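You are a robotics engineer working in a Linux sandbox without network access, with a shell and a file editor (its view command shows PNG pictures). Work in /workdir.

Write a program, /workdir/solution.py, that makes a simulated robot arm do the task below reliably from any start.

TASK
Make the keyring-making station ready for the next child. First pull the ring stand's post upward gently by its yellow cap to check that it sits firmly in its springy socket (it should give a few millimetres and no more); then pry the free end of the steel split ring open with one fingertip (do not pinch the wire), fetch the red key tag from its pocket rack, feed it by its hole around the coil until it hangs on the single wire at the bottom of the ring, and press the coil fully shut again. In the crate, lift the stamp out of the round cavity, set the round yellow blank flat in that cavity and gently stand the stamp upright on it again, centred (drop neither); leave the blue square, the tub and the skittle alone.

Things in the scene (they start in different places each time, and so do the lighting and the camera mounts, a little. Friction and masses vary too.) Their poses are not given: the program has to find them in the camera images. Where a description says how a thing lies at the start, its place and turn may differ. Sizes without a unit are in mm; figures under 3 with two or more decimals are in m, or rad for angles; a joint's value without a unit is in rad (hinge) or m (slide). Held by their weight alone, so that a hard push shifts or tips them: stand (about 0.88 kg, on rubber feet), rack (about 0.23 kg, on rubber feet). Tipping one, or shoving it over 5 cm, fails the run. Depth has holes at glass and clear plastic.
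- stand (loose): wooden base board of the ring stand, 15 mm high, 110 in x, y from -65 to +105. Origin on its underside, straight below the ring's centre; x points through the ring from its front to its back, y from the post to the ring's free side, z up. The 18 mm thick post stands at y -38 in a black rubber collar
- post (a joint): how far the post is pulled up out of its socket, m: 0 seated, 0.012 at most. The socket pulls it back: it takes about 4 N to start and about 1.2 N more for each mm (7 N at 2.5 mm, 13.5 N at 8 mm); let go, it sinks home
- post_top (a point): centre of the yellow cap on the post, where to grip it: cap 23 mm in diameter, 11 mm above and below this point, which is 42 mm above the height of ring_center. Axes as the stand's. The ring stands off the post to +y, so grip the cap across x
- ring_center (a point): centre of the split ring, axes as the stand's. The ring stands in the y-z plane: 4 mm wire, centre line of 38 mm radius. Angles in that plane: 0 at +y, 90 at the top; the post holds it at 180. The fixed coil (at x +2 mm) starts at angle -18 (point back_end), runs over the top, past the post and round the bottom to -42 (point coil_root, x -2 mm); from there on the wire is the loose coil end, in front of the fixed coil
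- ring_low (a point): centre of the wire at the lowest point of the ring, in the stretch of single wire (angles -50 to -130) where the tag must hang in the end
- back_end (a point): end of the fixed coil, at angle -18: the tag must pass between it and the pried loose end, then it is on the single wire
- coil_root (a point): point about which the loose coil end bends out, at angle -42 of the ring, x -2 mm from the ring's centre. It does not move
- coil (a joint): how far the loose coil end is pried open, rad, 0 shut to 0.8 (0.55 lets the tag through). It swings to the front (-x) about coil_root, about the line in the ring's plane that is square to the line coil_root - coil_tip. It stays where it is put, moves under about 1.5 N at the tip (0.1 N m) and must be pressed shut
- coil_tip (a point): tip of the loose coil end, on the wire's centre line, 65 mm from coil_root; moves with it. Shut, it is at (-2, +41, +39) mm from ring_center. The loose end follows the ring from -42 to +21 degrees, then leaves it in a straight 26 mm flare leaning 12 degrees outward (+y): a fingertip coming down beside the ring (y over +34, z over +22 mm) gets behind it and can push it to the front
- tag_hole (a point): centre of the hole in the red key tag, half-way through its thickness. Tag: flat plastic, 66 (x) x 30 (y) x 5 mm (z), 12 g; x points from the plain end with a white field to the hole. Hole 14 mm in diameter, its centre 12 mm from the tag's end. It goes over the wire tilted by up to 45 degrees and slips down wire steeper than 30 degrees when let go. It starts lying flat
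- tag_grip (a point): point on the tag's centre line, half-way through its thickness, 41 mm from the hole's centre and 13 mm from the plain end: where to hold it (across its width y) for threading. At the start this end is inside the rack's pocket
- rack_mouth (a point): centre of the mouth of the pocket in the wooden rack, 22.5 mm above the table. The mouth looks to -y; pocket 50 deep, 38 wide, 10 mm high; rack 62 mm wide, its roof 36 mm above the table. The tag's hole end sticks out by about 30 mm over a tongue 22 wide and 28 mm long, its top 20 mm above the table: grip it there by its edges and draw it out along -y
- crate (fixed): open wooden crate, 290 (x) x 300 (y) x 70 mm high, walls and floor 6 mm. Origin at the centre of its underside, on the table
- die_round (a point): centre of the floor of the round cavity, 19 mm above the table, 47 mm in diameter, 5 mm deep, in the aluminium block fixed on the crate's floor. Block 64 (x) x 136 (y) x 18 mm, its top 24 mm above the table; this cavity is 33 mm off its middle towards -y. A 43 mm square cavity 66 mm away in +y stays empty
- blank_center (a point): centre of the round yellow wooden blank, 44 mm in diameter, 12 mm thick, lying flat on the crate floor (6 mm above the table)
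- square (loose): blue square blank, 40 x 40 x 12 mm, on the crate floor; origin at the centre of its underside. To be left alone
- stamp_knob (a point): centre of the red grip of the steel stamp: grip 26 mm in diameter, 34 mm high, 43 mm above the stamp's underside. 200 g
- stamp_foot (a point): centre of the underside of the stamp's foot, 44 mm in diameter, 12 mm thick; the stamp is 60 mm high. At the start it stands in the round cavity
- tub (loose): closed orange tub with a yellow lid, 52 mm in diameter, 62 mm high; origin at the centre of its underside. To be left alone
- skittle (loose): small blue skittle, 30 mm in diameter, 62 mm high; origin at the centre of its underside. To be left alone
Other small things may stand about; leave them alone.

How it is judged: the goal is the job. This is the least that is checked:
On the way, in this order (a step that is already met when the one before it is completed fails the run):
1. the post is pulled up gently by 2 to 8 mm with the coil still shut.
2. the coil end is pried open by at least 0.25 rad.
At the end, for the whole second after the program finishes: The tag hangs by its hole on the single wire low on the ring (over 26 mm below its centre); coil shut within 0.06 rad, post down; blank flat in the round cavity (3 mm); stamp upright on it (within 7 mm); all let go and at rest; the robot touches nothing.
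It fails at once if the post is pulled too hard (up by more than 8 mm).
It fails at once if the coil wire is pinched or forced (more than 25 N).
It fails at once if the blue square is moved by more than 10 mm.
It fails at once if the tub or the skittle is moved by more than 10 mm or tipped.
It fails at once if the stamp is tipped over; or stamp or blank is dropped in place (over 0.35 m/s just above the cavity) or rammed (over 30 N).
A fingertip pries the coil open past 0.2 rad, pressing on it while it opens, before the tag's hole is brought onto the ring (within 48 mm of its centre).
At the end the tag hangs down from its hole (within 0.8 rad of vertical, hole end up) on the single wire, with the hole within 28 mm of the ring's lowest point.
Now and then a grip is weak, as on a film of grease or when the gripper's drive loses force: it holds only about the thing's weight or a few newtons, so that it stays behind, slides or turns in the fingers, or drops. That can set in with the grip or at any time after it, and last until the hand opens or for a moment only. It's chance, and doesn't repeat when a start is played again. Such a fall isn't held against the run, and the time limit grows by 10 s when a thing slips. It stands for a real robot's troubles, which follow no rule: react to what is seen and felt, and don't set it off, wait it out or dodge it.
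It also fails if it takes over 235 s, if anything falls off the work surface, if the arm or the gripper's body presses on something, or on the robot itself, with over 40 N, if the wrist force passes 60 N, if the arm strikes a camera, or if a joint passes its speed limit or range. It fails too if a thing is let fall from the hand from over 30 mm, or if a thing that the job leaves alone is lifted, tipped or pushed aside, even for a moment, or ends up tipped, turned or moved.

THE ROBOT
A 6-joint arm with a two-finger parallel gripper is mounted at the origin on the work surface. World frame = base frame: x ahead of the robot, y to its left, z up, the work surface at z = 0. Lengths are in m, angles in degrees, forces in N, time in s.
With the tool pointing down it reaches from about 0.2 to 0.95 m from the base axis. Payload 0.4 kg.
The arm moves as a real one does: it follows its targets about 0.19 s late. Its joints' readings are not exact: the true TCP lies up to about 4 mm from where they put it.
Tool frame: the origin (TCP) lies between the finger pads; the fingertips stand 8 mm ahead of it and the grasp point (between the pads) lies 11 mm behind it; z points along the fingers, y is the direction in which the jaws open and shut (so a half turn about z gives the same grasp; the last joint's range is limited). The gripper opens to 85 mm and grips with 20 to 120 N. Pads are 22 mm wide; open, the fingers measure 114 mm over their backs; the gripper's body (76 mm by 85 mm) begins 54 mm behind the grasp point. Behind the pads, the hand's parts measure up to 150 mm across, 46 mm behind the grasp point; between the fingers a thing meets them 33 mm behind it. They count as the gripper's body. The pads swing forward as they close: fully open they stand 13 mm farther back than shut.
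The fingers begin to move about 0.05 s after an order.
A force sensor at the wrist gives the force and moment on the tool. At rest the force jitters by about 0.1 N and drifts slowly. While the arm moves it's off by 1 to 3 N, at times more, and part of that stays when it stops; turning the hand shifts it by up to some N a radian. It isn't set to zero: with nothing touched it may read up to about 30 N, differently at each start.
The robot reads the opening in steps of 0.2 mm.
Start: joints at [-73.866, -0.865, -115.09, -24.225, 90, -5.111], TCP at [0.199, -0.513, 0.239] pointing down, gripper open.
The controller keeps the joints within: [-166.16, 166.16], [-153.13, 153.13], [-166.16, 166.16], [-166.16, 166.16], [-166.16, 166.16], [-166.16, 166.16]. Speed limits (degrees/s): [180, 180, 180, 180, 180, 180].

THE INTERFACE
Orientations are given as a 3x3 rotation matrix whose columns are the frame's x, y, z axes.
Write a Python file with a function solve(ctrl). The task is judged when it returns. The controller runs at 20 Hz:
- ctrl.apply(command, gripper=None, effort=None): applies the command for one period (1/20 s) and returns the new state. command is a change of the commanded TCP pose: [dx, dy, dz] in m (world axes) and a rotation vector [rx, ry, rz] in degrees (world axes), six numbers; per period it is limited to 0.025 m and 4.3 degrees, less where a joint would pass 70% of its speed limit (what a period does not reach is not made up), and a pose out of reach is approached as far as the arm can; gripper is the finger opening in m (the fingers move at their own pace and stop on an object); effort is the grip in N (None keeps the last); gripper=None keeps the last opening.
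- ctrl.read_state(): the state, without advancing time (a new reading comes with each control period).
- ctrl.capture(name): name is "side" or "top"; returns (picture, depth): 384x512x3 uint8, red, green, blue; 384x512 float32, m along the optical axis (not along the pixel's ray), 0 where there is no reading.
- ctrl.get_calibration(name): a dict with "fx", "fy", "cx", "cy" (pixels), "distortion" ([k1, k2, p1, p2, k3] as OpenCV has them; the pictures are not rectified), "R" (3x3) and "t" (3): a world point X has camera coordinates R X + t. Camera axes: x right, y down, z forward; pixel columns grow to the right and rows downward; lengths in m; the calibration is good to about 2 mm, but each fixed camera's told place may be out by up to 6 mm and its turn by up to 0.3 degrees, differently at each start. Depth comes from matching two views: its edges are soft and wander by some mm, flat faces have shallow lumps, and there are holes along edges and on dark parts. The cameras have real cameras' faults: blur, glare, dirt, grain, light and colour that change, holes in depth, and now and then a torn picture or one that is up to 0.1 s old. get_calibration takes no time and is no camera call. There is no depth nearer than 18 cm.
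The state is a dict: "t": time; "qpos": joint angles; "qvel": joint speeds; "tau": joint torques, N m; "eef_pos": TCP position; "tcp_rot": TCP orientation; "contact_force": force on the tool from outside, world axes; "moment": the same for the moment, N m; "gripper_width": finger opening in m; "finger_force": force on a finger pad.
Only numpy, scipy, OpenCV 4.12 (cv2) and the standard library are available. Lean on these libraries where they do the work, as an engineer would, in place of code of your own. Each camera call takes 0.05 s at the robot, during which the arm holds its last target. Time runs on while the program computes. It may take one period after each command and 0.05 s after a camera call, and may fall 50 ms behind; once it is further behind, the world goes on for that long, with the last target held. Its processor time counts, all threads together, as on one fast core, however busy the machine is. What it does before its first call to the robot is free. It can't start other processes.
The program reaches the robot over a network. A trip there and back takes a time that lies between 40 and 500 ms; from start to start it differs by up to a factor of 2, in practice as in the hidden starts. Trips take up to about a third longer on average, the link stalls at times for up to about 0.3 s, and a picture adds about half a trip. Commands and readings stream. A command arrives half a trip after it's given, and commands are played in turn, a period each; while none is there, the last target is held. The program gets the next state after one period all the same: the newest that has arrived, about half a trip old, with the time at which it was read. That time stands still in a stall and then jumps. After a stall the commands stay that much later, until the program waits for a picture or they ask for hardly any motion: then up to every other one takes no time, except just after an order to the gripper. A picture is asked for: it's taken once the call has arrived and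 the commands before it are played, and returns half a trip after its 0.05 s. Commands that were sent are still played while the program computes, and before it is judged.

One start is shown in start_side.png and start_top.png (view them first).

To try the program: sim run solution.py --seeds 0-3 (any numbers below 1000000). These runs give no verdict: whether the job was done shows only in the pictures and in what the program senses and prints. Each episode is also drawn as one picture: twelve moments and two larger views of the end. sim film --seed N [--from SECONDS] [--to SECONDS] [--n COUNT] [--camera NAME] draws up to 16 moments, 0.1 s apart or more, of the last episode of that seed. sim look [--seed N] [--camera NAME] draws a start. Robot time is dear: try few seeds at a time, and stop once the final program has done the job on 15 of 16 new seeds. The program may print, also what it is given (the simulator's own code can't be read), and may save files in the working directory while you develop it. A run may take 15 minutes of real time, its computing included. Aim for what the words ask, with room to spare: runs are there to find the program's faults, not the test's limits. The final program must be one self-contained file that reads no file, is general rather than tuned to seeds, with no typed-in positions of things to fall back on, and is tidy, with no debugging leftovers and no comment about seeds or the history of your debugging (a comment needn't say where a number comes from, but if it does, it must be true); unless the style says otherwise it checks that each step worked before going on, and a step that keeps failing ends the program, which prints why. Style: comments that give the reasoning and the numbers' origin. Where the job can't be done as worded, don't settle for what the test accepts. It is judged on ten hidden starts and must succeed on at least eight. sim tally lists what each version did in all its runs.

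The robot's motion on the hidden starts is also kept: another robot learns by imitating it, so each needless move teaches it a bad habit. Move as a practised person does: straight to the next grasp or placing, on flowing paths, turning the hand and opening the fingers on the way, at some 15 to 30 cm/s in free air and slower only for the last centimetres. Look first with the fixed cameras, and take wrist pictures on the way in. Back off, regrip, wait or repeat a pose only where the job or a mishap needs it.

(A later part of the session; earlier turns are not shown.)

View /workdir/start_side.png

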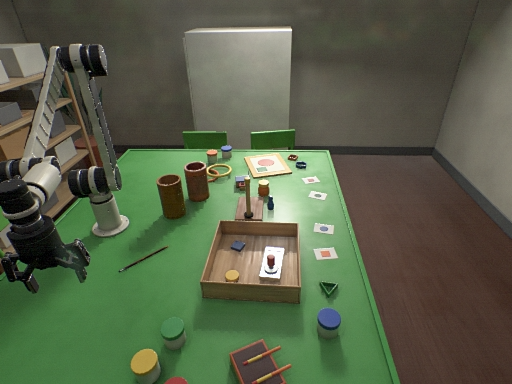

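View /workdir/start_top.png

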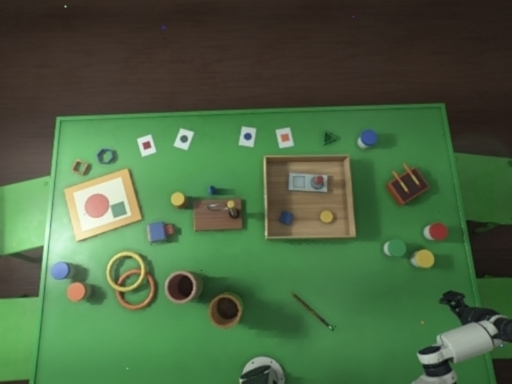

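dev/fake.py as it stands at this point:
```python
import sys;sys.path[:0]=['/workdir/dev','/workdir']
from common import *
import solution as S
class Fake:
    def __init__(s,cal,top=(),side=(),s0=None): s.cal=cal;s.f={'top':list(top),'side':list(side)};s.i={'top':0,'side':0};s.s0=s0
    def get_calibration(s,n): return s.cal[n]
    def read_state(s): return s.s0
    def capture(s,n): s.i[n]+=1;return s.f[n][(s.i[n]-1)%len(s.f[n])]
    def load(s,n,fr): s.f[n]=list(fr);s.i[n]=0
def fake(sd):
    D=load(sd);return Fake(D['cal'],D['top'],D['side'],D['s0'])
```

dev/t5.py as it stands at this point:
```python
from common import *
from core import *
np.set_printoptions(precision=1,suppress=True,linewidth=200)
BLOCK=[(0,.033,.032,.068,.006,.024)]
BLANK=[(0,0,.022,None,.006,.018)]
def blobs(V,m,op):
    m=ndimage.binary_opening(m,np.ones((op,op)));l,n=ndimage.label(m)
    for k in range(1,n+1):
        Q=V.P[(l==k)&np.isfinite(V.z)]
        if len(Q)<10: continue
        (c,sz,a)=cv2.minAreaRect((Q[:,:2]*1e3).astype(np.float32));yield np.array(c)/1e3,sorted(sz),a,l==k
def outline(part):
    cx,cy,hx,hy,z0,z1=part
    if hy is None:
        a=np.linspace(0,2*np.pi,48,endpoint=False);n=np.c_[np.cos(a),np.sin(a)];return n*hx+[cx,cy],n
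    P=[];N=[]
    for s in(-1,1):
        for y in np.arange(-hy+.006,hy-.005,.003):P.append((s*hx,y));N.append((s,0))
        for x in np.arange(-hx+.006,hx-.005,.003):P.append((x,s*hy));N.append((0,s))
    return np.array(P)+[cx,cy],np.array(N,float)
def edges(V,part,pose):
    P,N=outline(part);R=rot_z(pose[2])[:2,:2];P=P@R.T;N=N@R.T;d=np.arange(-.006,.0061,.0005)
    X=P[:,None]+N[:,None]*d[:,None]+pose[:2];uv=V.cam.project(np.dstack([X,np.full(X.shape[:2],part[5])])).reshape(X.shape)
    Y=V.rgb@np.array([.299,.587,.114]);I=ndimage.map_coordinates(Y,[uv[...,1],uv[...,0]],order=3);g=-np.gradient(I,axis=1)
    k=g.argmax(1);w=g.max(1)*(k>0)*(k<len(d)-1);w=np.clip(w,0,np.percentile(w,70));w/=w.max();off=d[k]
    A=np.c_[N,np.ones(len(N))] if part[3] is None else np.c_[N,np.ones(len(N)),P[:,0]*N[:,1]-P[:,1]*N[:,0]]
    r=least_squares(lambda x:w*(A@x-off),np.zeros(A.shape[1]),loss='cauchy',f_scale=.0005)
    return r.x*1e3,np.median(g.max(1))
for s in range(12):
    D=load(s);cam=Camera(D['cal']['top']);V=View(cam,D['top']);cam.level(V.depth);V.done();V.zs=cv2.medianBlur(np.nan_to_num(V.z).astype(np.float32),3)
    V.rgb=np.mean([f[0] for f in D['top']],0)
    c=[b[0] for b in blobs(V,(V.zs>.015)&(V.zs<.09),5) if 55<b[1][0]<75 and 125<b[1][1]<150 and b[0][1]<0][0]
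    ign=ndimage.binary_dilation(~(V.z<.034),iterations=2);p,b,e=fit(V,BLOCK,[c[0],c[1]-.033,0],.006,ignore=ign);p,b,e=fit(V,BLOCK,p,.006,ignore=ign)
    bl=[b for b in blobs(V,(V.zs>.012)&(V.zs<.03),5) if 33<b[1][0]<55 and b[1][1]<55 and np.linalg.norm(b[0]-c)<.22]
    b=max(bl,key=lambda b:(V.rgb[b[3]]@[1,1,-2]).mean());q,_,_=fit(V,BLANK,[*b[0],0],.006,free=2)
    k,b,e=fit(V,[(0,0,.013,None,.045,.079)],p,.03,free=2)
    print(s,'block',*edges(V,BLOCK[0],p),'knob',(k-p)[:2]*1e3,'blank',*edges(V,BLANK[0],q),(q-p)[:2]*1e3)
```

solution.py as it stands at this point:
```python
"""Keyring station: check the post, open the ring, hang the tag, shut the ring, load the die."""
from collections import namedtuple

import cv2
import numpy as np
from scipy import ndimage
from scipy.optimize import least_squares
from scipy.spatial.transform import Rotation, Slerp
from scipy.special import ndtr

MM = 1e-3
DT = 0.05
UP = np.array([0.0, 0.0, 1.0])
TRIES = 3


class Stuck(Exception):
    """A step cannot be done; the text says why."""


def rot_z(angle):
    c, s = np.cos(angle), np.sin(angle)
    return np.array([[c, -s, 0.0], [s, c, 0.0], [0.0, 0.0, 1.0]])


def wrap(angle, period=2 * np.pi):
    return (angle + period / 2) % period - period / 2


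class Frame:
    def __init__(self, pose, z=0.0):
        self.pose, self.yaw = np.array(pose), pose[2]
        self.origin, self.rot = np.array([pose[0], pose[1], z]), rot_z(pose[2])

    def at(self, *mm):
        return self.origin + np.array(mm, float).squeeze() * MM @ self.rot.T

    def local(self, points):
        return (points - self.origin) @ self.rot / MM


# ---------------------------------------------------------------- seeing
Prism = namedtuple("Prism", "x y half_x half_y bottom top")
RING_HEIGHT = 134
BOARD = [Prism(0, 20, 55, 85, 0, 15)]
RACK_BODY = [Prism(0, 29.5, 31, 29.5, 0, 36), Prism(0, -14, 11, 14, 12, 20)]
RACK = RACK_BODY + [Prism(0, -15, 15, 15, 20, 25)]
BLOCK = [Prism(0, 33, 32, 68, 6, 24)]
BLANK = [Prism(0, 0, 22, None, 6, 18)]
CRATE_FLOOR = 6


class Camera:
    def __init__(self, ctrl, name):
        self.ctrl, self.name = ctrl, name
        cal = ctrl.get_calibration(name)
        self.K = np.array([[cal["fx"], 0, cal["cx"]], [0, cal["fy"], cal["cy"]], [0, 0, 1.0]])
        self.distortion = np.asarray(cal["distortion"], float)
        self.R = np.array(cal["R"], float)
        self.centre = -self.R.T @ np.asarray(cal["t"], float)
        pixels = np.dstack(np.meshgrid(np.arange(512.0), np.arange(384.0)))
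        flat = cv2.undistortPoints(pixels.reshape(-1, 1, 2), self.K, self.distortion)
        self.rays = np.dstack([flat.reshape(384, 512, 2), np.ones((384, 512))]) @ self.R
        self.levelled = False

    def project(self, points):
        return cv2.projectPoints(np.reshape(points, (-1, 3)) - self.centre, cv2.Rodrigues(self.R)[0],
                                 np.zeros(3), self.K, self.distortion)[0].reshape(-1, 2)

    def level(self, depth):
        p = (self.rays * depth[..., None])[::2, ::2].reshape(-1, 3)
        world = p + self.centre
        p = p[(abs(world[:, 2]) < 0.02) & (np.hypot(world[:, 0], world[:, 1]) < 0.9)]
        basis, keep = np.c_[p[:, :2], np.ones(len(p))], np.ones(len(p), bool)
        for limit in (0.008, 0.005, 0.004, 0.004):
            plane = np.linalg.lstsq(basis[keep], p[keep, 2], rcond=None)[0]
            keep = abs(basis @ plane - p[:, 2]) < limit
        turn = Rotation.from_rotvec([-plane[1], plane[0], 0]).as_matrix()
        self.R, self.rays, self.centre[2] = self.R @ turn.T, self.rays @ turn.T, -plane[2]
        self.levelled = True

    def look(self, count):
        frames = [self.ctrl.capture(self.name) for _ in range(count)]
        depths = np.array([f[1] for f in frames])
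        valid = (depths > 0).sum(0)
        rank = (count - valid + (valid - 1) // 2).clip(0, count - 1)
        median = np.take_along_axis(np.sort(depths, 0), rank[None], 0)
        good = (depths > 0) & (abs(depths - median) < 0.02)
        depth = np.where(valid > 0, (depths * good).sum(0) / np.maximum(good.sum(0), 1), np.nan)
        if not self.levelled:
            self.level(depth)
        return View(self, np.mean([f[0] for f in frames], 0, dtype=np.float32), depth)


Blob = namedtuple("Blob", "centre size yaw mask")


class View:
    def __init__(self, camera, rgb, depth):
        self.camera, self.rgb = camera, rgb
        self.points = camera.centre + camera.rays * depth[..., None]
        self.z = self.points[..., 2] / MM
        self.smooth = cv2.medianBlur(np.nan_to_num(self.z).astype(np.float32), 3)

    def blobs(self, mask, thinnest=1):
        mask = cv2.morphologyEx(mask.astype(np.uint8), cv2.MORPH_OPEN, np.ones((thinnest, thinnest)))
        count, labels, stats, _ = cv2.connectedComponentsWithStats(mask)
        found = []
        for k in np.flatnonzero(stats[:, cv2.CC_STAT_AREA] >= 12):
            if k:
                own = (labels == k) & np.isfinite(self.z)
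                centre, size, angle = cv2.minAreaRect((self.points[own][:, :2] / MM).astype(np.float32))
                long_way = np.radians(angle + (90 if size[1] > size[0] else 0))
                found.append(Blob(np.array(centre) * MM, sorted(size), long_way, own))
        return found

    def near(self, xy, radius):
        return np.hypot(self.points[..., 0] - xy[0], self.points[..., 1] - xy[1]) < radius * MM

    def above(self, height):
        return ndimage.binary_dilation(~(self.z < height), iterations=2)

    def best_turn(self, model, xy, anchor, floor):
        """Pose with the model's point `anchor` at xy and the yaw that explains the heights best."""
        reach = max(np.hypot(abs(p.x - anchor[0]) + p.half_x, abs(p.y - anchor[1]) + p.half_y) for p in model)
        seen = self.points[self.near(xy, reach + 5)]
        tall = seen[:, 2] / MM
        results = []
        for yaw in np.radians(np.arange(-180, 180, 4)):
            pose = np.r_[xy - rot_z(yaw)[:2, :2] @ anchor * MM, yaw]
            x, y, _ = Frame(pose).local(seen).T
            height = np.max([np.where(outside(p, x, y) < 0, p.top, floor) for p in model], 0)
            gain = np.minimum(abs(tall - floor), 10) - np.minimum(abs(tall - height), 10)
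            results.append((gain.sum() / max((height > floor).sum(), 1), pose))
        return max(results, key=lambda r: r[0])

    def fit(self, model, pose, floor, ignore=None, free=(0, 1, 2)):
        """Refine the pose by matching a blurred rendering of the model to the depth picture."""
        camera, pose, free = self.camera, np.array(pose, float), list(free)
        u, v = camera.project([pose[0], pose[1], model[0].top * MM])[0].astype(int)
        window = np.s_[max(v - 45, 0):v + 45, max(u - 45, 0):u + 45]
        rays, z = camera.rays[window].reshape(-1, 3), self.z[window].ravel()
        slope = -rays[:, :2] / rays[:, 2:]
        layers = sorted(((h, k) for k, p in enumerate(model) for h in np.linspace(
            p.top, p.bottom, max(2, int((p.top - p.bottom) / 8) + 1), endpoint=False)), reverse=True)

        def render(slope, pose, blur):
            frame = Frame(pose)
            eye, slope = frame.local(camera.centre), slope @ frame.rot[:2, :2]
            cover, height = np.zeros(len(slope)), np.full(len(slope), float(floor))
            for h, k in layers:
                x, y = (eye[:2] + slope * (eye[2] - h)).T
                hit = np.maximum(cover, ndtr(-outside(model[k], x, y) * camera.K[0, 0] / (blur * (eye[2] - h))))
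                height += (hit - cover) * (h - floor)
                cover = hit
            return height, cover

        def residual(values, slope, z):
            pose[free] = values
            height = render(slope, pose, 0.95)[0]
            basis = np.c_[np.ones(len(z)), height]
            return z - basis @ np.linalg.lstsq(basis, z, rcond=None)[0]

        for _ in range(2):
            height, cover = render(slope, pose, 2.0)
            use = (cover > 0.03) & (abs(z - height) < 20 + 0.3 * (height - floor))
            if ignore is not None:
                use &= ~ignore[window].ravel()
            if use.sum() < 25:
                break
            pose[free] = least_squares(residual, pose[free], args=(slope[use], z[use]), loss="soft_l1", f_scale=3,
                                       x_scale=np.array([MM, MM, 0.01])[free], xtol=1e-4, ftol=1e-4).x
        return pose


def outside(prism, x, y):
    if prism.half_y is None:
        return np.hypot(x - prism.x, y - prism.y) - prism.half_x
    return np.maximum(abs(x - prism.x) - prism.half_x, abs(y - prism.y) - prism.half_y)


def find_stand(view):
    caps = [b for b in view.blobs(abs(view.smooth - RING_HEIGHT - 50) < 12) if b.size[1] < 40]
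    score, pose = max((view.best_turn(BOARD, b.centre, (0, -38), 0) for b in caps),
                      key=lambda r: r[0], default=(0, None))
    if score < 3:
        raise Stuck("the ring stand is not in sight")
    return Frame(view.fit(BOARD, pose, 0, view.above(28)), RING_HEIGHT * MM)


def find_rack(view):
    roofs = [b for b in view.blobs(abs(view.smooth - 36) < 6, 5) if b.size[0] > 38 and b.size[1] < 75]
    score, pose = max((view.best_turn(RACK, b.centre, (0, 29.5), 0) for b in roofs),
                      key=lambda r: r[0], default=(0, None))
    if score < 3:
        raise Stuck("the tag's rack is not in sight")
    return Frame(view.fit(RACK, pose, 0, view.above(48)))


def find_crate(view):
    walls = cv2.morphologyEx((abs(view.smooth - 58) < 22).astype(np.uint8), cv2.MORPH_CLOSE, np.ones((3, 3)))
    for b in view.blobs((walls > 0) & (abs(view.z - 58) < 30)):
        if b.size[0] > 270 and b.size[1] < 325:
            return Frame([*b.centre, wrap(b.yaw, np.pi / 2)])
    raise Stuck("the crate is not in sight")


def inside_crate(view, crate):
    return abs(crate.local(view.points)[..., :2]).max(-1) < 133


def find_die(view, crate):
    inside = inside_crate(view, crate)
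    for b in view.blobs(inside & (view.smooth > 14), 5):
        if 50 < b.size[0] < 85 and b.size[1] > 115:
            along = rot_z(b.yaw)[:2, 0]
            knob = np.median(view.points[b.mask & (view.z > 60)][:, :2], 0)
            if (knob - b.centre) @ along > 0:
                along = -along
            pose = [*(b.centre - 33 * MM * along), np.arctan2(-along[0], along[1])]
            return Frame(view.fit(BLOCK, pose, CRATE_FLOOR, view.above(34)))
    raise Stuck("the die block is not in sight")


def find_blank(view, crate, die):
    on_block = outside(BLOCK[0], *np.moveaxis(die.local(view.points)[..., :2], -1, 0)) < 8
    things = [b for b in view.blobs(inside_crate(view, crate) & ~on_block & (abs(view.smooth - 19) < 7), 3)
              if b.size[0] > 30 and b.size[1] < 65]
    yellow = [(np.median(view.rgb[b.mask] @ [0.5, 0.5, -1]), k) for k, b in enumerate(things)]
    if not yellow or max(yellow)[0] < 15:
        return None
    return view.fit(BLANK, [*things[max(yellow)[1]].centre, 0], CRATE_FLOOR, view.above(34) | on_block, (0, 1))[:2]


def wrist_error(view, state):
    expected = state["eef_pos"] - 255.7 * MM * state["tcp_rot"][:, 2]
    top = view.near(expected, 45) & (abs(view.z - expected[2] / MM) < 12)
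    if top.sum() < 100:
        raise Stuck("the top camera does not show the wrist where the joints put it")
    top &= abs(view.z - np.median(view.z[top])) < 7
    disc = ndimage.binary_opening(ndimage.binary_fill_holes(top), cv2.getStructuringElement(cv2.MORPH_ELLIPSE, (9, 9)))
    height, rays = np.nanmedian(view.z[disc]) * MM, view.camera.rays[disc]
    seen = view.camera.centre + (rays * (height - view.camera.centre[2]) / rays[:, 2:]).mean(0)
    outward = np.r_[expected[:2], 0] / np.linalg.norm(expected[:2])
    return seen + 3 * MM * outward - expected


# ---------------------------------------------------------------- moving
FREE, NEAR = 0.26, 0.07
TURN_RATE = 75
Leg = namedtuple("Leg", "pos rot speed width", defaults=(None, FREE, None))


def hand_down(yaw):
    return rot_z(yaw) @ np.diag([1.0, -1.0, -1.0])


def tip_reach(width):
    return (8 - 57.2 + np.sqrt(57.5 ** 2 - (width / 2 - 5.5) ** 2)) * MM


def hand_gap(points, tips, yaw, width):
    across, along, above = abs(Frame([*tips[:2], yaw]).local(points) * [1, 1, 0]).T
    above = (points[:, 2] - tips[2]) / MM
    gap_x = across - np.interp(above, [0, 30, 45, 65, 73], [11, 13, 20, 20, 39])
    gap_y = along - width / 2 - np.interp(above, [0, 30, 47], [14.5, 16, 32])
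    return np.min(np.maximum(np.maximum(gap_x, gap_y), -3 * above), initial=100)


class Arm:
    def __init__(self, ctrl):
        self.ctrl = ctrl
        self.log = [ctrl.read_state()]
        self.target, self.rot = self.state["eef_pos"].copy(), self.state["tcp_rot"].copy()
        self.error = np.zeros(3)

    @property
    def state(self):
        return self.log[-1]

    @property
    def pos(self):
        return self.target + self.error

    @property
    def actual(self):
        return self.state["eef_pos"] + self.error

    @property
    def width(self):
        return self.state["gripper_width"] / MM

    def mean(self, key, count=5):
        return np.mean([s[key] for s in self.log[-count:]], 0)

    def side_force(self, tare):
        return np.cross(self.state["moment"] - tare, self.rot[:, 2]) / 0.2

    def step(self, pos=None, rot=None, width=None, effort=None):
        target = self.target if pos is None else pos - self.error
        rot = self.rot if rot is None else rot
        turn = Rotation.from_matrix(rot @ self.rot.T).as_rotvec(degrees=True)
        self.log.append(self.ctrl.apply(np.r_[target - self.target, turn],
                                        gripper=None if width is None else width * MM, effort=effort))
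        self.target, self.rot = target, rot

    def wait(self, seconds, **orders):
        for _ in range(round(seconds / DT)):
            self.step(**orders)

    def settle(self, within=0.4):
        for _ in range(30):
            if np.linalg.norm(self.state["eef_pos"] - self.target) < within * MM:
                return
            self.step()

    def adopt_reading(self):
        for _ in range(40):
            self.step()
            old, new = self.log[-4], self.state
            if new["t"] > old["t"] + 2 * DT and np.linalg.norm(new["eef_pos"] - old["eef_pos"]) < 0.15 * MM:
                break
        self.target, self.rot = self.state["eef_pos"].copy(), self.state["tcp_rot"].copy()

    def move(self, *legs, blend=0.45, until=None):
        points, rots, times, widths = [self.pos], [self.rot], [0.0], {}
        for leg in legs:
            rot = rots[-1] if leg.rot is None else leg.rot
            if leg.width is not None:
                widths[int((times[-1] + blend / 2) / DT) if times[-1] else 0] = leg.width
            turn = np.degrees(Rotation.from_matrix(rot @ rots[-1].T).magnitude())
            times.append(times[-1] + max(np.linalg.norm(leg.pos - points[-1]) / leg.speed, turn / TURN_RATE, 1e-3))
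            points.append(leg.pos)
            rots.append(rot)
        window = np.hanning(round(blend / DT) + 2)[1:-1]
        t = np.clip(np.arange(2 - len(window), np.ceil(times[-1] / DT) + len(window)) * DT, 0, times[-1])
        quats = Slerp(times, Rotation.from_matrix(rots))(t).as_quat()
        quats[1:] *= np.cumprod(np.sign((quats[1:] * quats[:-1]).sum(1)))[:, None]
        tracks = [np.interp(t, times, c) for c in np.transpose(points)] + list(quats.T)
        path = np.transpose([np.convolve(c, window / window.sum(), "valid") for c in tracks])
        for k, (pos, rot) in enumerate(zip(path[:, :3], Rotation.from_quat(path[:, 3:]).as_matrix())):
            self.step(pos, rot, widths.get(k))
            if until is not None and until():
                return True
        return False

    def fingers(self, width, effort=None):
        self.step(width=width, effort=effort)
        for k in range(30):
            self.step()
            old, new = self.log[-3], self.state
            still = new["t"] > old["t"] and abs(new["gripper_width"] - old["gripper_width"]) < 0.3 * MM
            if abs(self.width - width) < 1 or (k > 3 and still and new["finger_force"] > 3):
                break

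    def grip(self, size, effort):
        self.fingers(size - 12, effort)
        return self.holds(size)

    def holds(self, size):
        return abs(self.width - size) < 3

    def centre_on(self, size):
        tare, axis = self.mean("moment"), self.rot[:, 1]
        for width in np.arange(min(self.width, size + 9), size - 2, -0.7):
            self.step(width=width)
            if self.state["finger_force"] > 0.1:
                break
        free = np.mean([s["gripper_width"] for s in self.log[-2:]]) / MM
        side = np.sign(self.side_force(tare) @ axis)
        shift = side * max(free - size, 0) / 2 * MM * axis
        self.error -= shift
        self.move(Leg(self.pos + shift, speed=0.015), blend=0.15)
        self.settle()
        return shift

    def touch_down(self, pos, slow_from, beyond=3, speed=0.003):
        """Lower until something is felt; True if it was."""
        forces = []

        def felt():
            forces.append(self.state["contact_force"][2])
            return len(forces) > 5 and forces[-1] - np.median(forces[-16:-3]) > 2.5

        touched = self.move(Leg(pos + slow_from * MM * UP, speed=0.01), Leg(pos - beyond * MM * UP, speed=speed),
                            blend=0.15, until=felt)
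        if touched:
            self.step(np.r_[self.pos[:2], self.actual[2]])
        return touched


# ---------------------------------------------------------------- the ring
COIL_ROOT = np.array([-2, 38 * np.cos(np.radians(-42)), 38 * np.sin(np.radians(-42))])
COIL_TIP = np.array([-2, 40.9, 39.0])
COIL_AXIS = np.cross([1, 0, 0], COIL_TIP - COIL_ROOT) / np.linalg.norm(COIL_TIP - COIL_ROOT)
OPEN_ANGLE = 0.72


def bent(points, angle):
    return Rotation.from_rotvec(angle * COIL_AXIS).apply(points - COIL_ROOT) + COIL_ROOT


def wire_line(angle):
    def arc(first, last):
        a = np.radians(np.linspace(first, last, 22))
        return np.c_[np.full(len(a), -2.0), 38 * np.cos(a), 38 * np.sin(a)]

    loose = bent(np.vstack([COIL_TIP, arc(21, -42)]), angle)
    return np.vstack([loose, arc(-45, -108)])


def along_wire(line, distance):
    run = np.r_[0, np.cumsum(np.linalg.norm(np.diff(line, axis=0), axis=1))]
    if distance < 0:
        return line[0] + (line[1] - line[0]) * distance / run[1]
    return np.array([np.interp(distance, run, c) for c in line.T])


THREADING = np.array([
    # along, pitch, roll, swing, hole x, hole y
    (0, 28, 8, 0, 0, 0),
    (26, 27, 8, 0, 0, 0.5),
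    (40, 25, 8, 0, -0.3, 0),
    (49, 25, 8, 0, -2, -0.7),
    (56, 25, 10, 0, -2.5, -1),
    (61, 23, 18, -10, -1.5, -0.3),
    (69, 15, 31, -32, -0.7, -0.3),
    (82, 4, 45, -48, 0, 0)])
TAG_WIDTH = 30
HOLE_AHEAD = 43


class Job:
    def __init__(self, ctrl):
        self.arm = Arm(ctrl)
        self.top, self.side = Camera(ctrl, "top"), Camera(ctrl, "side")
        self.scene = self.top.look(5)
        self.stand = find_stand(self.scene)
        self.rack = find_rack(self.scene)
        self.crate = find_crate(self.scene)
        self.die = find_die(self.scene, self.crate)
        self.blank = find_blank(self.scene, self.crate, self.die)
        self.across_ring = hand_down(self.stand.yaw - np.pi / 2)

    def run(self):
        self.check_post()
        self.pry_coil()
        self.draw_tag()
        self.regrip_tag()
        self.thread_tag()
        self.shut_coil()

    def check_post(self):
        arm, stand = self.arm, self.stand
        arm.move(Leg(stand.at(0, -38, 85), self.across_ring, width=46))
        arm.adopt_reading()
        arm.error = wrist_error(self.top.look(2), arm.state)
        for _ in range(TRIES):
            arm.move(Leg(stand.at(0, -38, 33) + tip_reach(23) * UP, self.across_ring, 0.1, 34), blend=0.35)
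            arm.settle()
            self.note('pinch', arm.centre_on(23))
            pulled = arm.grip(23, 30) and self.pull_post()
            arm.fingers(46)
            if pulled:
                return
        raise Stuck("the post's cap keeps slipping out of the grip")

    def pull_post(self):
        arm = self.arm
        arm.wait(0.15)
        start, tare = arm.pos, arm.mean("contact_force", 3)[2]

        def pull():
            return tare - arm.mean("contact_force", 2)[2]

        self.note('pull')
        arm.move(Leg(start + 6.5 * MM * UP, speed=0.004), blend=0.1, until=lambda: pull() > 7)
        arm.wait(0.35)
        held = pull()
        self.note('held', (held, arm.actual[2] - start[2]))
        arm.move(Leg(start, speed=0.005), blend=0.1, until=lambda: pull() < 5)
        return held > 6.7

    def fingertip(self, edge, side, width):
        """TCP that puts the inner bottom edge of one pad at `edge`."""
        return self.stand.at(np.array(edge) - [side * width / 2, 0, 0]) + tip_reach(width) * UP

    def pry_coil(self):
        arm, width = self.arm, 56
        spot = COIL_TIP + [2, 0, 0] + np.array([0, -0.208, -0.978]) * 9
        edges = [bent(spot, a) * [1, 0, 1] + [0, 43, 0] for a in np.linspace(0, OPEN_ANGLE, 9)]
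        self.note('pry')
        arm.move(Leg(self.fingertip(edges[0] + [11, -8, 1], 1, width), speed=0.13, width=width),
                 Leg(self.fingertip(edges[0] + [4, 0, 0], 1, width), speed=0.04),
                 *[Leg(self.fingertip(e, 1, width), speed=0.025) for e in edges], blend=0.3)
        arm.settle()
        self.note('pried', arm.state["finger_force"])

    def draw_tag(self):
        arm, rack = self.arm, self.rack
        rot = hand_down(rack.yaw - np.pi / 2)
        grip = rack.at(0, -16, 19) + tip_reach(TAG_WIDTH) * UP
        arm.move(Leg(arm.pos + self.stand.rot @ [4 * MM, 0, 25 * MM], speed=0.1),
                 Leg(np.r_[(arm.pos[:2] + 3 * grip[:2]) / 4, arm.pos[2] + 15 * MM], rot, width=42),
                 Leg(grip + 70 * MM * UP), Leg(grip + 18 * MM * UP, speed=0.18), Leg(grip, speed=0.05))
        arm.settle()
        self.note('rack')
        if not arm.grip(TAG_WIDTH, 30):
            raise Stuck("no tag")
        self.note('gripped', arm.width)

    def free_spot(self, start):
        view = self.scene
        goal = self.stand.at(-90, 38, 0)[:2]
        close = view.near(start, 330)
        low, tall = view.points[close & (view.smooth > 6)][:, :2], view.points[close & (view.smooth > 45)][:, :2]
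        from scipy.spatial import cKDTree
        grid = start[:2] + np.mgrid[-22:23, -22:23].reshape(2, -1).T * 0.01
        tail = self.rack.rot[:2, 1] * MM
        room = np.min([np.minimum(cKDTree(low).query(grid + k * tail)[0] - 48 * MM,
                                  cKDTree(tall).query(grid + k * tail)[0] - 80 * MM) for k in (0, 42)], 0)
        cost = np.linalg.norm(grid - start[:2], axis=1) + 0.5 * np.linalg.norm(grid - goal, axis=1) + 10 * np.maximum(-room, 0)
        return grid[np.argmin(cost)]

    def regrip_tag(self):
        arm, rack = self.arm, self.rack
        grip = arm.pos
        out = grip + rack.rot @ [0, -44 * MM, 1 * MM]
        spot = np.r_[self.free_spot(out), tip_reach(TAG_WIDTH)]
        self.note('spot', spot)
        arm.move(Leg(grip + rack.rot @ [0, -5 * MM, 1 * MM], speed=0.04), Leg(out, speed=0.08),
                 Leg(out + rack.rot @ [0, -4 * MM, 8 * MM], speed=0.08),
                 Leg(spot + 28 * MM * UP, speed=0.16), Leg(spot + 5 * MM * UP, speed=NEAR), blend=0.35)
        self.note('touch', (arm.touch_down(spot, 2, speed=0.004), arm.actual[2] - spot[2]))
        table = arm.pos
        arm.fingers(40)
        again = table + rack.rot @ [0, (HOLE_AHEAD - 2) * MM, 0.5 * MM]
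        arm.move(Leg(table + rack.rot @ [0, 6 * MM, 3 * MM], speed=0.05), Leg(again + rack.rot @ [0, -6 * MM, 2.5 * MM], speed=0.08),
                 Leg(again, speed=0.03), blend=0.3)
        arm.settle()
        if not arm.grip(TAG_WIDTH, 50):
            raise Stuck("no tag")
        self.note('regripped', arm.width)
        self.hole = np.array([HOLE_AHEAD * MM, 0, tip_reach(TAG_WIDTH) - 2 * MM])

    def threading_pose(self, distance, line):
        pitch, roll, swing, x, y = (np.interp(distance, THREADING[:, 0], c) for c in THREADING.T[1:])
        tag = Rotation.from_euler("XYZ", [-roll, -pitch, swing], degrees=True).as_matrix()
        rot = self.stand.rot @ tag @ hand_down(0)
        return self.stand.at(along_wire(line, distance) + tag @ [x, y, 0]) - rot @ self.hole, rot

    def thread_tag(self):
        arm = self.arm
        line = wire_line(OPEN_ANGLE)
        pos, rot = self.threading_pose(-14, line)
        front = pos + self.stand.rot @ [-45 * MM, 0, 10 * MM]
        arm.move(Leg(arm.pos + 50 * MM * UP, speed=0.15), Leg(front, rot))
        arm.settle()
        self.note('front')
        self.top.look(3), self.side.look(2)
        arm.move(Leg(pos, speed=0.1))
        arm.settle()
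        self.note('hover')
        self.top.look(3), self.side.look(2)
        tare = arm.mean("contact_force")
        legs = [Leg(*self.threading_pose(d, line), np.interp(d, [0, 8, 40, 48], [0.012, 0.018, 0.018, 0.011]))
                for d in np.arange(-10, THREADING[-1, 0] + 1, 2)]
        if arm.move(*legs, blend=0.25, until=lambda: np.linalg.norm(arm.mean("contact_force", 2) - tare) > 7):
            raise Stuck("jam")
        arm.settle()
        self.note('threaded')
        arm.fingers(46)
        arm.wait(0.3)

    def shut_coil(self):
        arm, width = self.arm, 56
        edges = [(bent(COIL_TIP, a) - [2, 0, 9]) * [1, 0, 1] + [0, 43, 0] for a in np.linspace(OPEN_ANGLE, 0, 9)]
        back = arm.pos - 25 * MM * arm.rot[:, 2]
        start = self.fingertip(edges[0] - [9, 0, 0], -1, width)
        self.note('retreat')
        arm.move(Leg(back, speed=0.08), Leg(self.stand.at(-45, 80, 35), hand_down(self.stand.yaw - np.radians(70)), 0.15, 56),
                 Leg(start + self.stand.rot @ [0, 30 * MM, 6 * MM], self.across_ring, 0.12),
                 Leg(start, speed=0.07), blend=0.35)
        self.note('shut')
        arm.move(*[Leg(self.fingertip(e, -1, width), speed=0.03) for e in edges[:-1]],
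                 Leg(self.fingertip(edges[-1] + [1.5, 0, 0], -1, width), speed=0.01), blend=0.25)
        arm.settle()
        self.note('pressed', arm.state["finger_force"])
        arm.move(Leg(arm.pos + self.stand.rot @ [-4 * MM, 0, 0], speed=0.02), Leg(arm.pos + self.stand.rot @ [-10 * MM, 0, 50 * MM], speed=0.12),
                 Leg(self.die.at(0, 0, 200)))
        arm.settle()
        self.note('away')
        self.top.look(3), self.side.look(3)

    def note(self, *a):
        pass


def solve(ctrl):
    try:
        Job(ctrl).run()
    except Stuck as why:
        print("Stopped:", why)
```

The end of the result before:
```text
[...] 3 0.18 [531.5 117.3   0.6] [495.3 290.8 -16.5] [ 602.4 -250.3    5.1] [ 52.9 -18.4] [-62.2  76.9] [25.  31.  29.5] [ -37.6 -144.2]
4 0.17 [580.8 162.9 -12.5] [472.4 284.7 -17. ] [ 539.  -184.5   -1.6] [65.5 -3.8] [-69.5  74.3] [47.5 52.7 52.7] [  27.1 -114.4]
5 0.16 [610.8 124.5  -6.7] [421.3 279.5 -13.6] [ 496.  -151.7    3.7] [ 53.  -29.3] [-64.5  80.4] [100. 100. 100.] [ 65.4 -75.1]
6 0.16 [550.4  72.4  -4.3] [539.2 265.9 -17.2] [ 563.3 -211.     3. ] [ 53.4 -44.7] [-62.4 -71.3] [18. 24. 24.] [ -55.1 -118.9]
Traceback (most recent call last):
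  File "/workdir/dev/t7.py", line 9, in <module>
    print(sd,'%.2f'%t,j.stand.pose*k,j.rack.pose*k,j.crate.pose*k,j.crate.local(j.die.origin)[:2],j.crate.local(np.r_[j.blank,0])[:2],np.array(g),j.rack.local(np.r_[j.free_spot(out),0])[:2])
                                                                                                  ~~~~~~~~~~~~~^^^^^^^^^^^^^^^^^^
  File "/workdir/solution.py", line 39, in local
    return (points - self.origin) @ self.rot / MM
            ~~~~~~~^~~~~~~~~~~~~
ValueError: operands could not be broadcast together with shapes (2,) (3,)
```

```bash
cd /workdir/dev; python3 -W ignore - <<'E'
from fake import *
o=[]
for sd in(1,2,6,7,8,11):
    j=S.Job(fake(sd));V=j.scene;u,v=j.top.project(j.crate.origin)[0].astype(int);w=np.s_[v-50:v+50,u-50:u+50]
    zi=cv2.applyColorMap(np.clip(np.nan_to_num(V.z[w])/35*255,0,255).astype(np.uint8),cv2.COLORMAP_TURBO)[...,::-1].copy();zi[np.isnan(V.z[w])]=255
    y=(V.rgb[w][...,1]-V.rgb[w][...,2])/(V.rgb[w].sum(-1)+1)
    o.append(np.vstack([cv2.resize(x.astype(np.float32),None,fx=3,fy=3,interpolation=0) for x in(V.rgb[w],zi,np.dstack([y*700]*3))]))
    print([(np.round(b.size),np.median(V.rgb[b.mask],0)) for b in V.blobs(S.inside_crate(V,j.crate)&(abs(V.smooth-19)<7),3)])
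save('p',np.hstack(o))
E
```

View /workdir/pics/p.png

```text
[(array([ 71., 139.]), array([128.8, 149.1, 153.5], dtype=float32)), (array([13., 17.]), array([127.4, 134.8, 129.2], dtype=float32)), (array([39., 40.]), array([ 82.4, 107.2, 145.8], dtype=float32)), (array([36., 40.]), array([199.8, 197. , 110.4], dtype=float32))]
[(array([ 70., 140.]), array([108.6, 118. , 112.6], dtype=float32)), (array([37., 38.]), array([157.4, 132.4,  66.4], dtype=float32)), (array([40., 40.]), array([41.4, 52.4, 66.4], dtype=float32))]
[(array([ 72., 142.]), array([148.5, 144. , 149.6], dtype=float32)), (array([40., 44.]), array([66.2     , 72.6     , 96.600006], dtype=float32)), (array([33., 40.]), array([190.2, 152.6,  84. ], dtype=float32))]
[(array([ 73., 145.]), array([136.6, 144.6, 138.9], dtype=float32)), (array([39., 39.]), array([ 60.800003,  80.399994, 103.4     ], dtype=float32)), (array([30., 39.]), array([189.8, 164. ,  85.6], dtype=float32))]
[(array([ 72., 140.]), array([118.8, 131. , 130. ], dtype=float32)), (array([37., 45.]), array([145.9, 131.2,  67.9], dtype=float32)), (array([36., 36.]), array([41.2, 53.6, 73.8], dtype=float32))]
Traceback (most recent call last):
  File "<stdin>", line 4, in <module>
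  File "/workdir/solution.py", line 440, in __init__
    self.crate = find_crate(self.scene)
                 ~~~~~~~~~~^^^^^^^^^^^^
  File "/workdir/solution.py", line 205, in find_crate
    raise Stuck("the crate is not in sight")
solution.Stuck: the crate is not in sight
```

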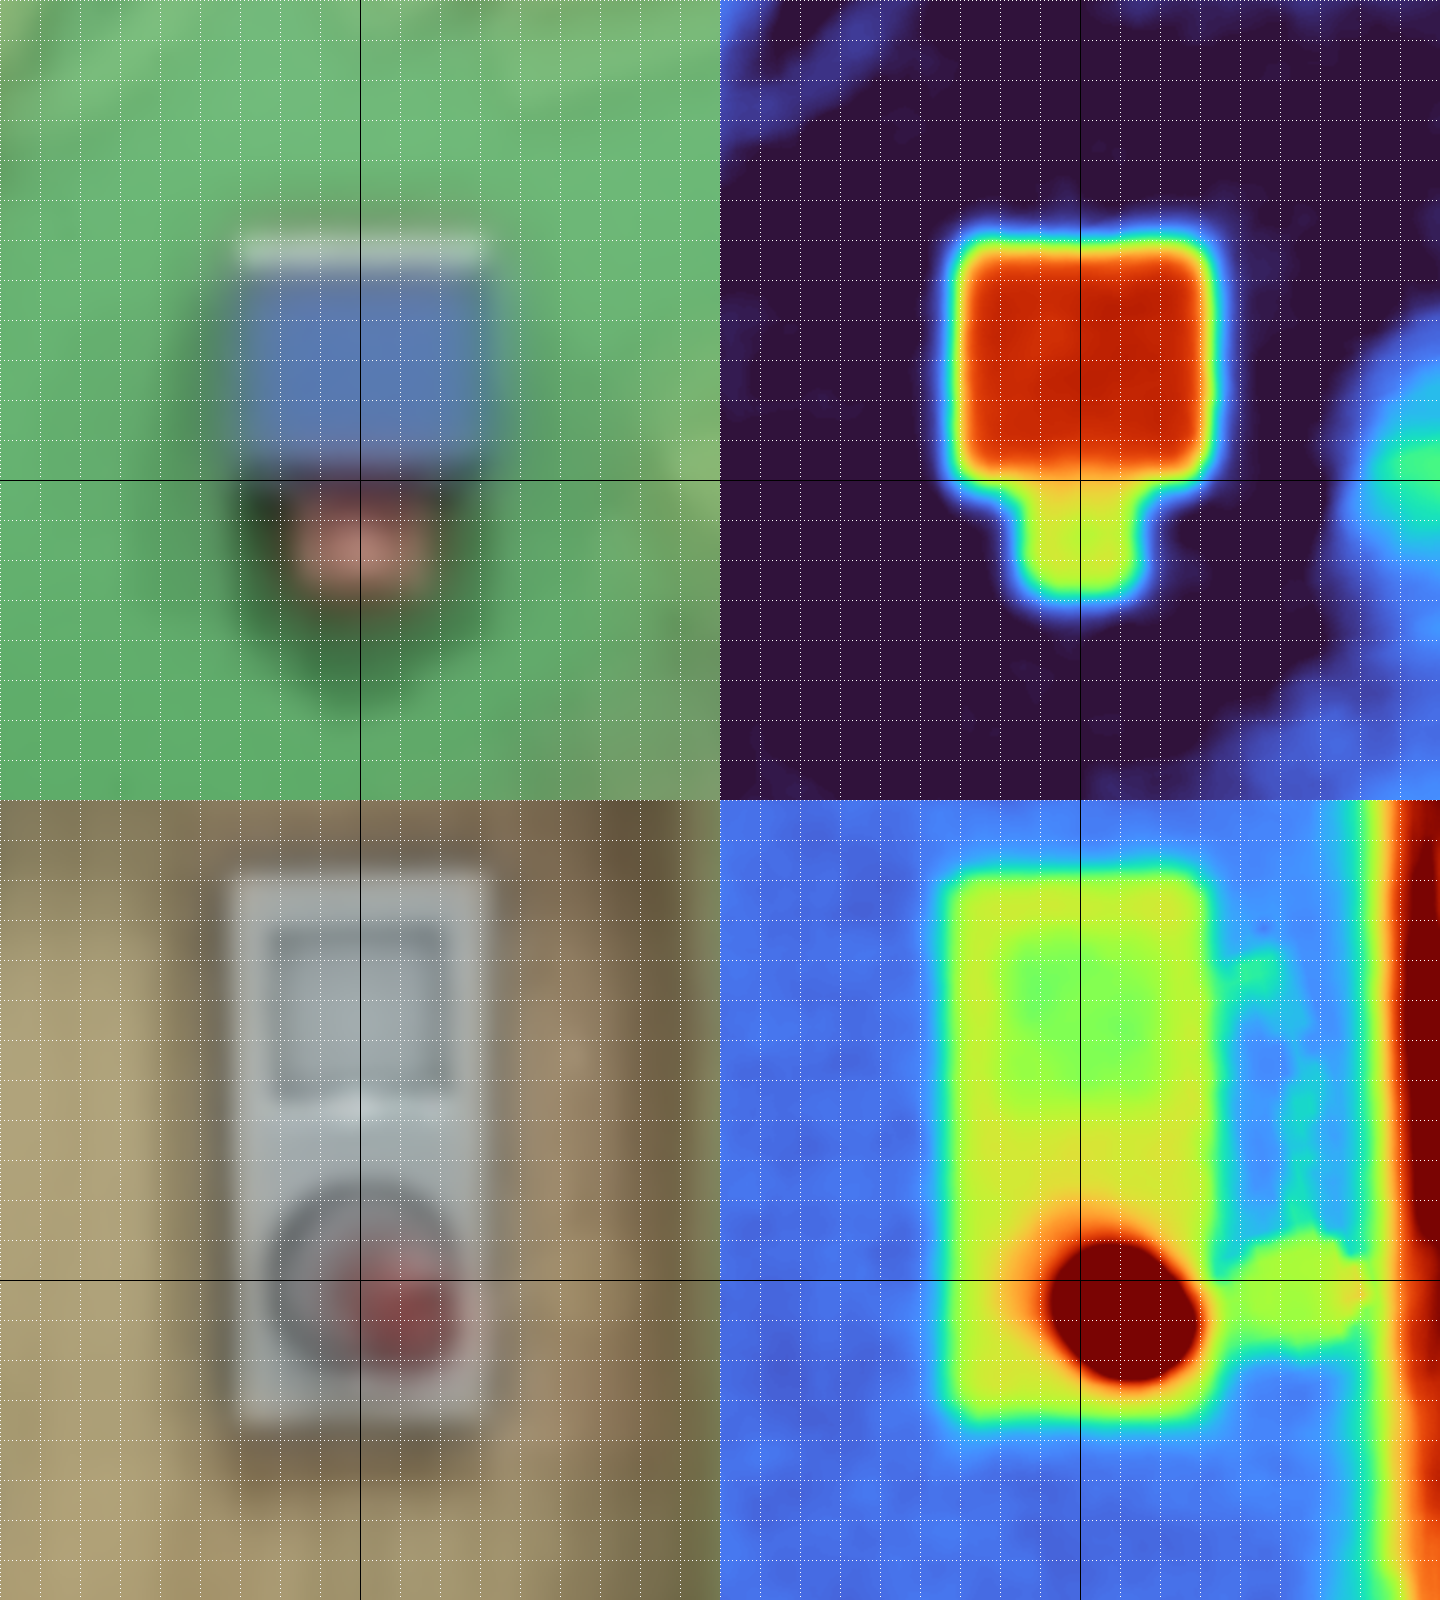

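```bash
cd /workdir; python3 - <<'E'
import re
s=open('solution.py').read()
a=s.index('def find_crate');b=s.index('def inside_crate')
s=s[:a]+'''def find_crate(view):
    rim = view.points[(abs(view.z - 62) < 14) & view.near((0, 0), 1000)]
    edges, best = np.arange(-1000, 1000, 4), (0, None)
    for yaw in np.radians(np.arange(-45, 45)):
        votes, centre = [], []
        for values, apart in zip(Frame([0, 0, yaw]).local(rim).T, (71, 73)):
            count = np.convolve(np.histogram(values, edges)[0], [1, 1, 1], "same")
            both = np.minimum(count[:-apart], count[apart:])
            votes.append(both.max())
            centre.append(edges[both.argmax()] + 2 + 2 * apart)
        if sum(votes) > best[0]:
            best = sum(votes), [*Frame([0, 0, yaw]).at(*centre, 0)[:2], yaw]
    print(best)
    if best[0] < 80:
        raise Stuck("the crate is not in sight")
    return Frame(best[1])


'''+s[b:]
open('solution.py','w').write(s)
E
cd dev; rm ../pics/p.png; python3 -W ignore - <<'E'
from fake import *
o=[]
for sd in(1,2,6,7,8,11):
    j=S.Job(fake(sd));V=j.scene;u,v=j.top.project(j.crate.origin)[0].astype(int);w=np.s_[v-50:v+50,u-50:u+50]
    zi=cv2.applyColorMap(np.clip(np.nan_to_num(V.z[w])/35*255,0,255).astype(np.uint8),cv2.COLORMAP_TURBO)[...,::-1].copy();zi[np.isnan(V.z[w])]=255
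    y=(V.rgb[w][...,1]-V.rgb[w][...,2])/(V.rgb[w].sum(-1)+1)
    o.append(np.vstack([cv2.resize(x.astype(np.float32),None,fx=3,fy=3,interpolation=0) for x in(V.rgb[w],zi,np.dstack([y*700]*3))]))
    print([(np.round(b.size),np.median(V.z[b.mask]).round(1)) for b in V.blobs(S.inside_crate(V,j.crate)&(abs(V.smooth-19)<7),3)])
save('p',np.hstack(o))
E
```

View /workdir/pics/p.png

```text
(np.int64(342), [np.float64(0.5011308533288559), np.float64(-0.1687716440694135), np.float64(-0.017453292519943295)])
[(array([ 71., 139.]), np.float64(21.5)), (array([13., 17.]), np.float64(19.2)), (array([39., 40.]), np.float64(17.8)), (array([36., 40.]), np.float64(16.0))]
(np.int64(384), [np.float64(0.5762063747498297), np.float64(-0.21814264529811397), np.float64(0.05235987755982989)])
[(array([ 70., 140.]), np.float64(21.3)), (array([37., 38.]), np.float64(15.9)), (array([40., 40.]), np.float64(16.8))]
(np.int64(352), [np.float64(0.5596002707188412), np.float64(-0.20699646618094622), np.float64(0.05235987755982989)])
[(array([ 72., 142.]), np.float64(21.8)), (array([40., 44.]), np.float64(16.6)), (array([33., 40.]), np.float64(17.4))]
(np.int64(375), [np.float64(0.5386558193146592), np.float64(-0.18131163315808865), np.float64(0.03490658503988659)])
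[(array([ 73., 145.]), np.float64(22.1)), (array([39., 39.]), np.float64(17.1)), (array([30., 39.]), np.float64(15.6))]
(np.int64(363), [np.float64(0.54), np.float64(-0.212), np.float64(0.0)])
[(array([ 72., 140.]), np.float64(21.5)), (array([37., 45.]), np.float64(17.5)), (array([36., 36.]), np.float64(17.0))]
(np.int64(332), [np.float64(0.5183888068006572), np.float64(-0.17401449647598588), np.float64(0.03490658503988659)])
[(array([ 64., 139.]), np.float64(21.7)), (array([13., 16.]), np.float64(22.7)), (array([37., 40.]), np.float64(17.3)), (array([36., 43.]), np.float64(19.1))]
```

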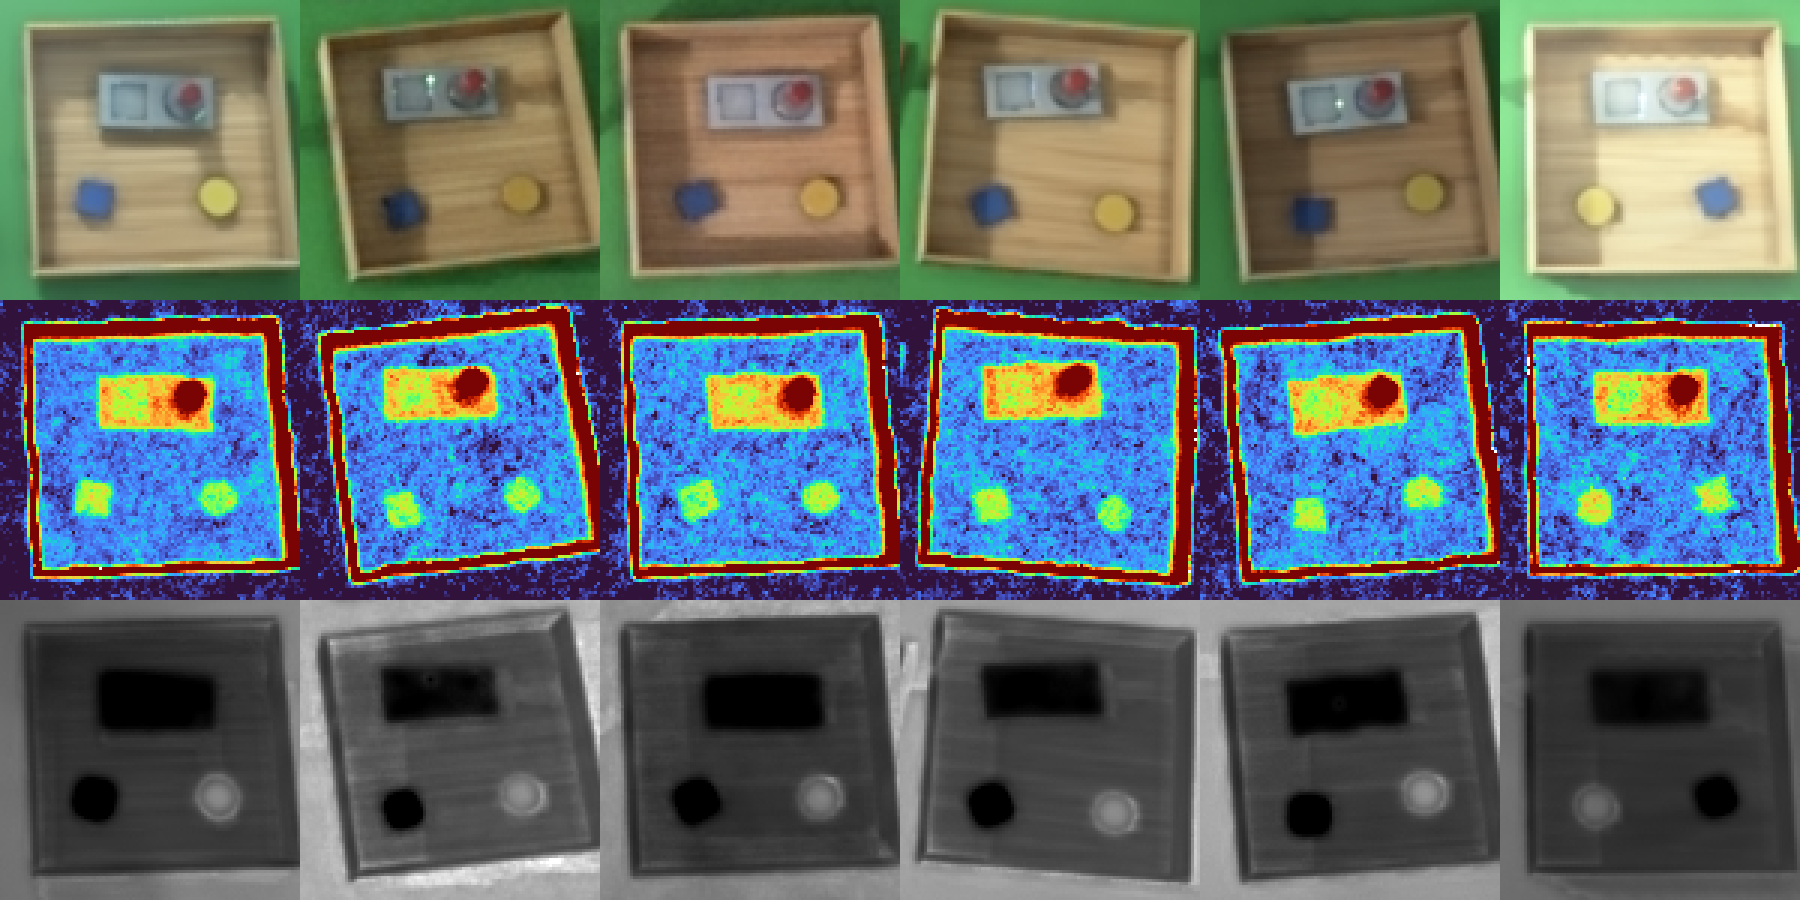

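```bash
cd /workdir; sed -i '/^    print(best)/d; s/if b.size\[0\] > 30 and b.size\[1\] < 65\]/if b.size[0] > 20 and b.size[1] < 65]/' solution.py; cd dev; cat > t8.py <<'E'
from fake import *
from scipy import ndimage
from scipy.special import ndtr
from scipy.optimize import least_squares
np.set_printoptions(precision=1,suppress=True,linewidth=200)
src=open('t5.py').read();rot_z=S.rot_z;exec(src[src.index('def outline'):src.index('for s in range(12)')])
def col(V,xy,h=16):
    r=V.camera.rays;P=V.camera.centre[:2]+r[...,:2]*((h*1e-3-V.camera.centre[2])/r[...,2:]);d=np.linalg.norm(P-xy,axis=-1);m=d<.04
    P,rgb,d=P[m],V.rgb[m],d[m];bg=np.median(rgb[d>.032],0);fg=np.median(rgb[d<.012],0);n=fg-bg*(fg@bg)/(bg@bg);sig=rgb@n/(fg@n)
    f=lambda x:x[3]+x[4]*ndtr((x[5]-np.linalg.norm(P/1e-3-x[:2],axis=1))/x[2])-sig
    return least_squares(f,[*xy*1e3,6,0,1,22],loss='soft_l1',f_scale=.1).x
O=[]
for sd in range(12):
    j=S.Job(fake(sd));V=j.scene;V.cam=V.camera;d=j.blank*1e3;c=col(V,j.blank);e,w=edges(V,(0,0,.022,None,.006,.018),np.r_[c[:2]/1e3,0]);e=c[:2]+e[:2]
    print(sd,'c-d',c[:2]-d,'e-d',e-d,'e-c',e-c[:2],c[2:],round(w,1));O.append(np.r_[c[:2]-d,e-d,e-c[:2]])
print(np.mean(O,0),np.std(O,0))
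E
python3 -W ignore t8.py; python3 -W ignore t7.py
```

```text
0 c-d [-2.4 -1.1] e-d [-2.7  0.7] e-c [-0.3  1.8] [12.7 -0.2  1.4 22. ] 4.7
1 c-d [-0.  -0.1] e-d [0.6 0.2] e-c [0.6 0.3] [17.6 -0.4  1.7 21.6] 6.2
2 c-d [-0.7 -0.7] e-d [1.3 0.7] e-c [2.1 1.4] [16.2 -0.4  1.6 27.6] 2.6
3 c-d [0.  0.3] e-d [ 0.  -0.1] e-c [ 0.  -0.4] [26.7 -0.9  2.6 24.8] 3.5
4 c-d [ 0.3 -0.1] e-d [ 0.9 -2.2] e-c [ 0.7 -2.1] [ 489.9 -278.   286.7  956.5] 4.6
5 c-d [ 0.7 -1.3] e-d [ 0.3 -1.3] e-c [-0.4  0. ] [10.7 -0.1  1.2 20.4] 7.3
6 c-d [ 1.7 -0.2] e-d [-0.8  1.9] e-c [-2.5  2.1] [18.1 -0.5  1.8 26.8] 3.9
7 c-d [ 0.3 -1.2] e-d [0.4 0. ] e-c [0.  1.2] [16.4 -0.4  1.6 24.8] 3.8
8 c-d [ 1.8 -2.7] e-d [ 0.4 -1.5] e-c [-1.4  1.2] [16.1 -0.4  1.6 23.7] 3.3
9 c-d [-0.7 -0.7] e-d [-0.1 -0.7] e-c [ 0.6 -0. ] [13.4 -0.3  1.5 21.8] 7.0
10 c-d [2.4 2.8] e-d [2.4 2.1] e-c [-0.  -0.7] [21.6 -0.6  1.9 26.3] 5.9
11 c-d [-0.7 -0.4] e-d [-0.3 -0.8] e-c [ 0.4 -0.4] [15.2 -0.4  1.6 22.1] 5.2
[ 0.2 -0.5  0.2 -0.1 -0.   0.4] [1.3 1.2 1.2 1.3 1.1 1.2]
0 0.18 [575.3 140.2 -14. ] [506.9 307.    0.5] [ 527.  -205.3   -4. ] [ 66.3 -30.1] [-68.6 -74.6] [61.3 45.3 35.2] [ -30.4 -109.8]
1 0.18 [594.4 136.2  10.4] [473.6 278.9  -5.3] [ 501.1 -168.8   -1. ] [ 55.4 -37. ] [-58.3 -73.3] [65.3 71.3 71.3] [   5.6 -119.7]
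2 0.17 [625.6  82.9 -11.9] [503.6 300.2 -18.6] [ 576.2 -218.1    3. ] [ 66.4 -25.9] [-67.5 -69.4] [74.8 72.5 72.5] [ 53.9 -94.6]
3 0.16 [531.5 117.3   0.6] [495.3 290.8 -16.5] [ 595.6 -245.     5. ] [ 59.2 -24.1] [-56.  71.] [25.  31.  29.5] [ -37.6 -144.2]
4 0.16 [580.8 162.9 -12.5] [472.4 284.7 -17. ] [ 533.9 -182.7   -2. ] [70.6 -4.9] [-64.9  72.4] [47.5 52.7 52.7] [  27.1 -114.4]
5 0.17 [610.8 124.5  -6.7] [421.3 279.5 -13.6] [ 492.5 -150.4    3. ] [ 56.7 -30.1] [-62.1  78.3] [100. 100. 100.] [ 65.4 -75.1]
6 0.17 [550.4  72.4  -4.3] [539.2 265.9 -17.2] [ 559.6 -207.     3. ] [ 56.8 -48.9] [-59.  -75.4] [18. 24. 24.] [ -55.1 -118.9]
7 0.16 [606.1  75.4  -8.8] [486.5 276.2   0.7] [ 538.7 -181.3    2. ] [ 73.5 -15.1] [-70.1 -72.9] [74.9 80.9 80.9] [  19.2 -120.3]
8 0.16 [637.1  93.    5.8] [548.6 253.7 -16.6] [ 540. -212.    0.] [ 59.5 -30.1] [-58.  -73.6] [20.9 26.9 37.2] [  -2.1 -123.2]
9 0.18 [650.5  77.4   6.3] [526.9 281.2   8.2] [ 547.1 -193.     2. ] [ 60.9 -19.8] [-58.5  75.4] [77.1 83.1 83.1] [  -8.6 -119.4]
10 0.18 [611.4  93.7 -11.3] [457.6 242.5   4.8] [ 575.9 -264.5    4. ] [ 58.9 -16.7] [-67.6  65. ] [100. 100. 100.] [  46.5 -104.1]
11 0.17 [615.4 119.8 -13.3] [474.4 311.8 -20.6] [ 518.4 -174.     2. ] [ 66.4 -29.9] [-66.1  71.1] [54.3 43.4 41.9] [ 60.9 -79.9]
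```

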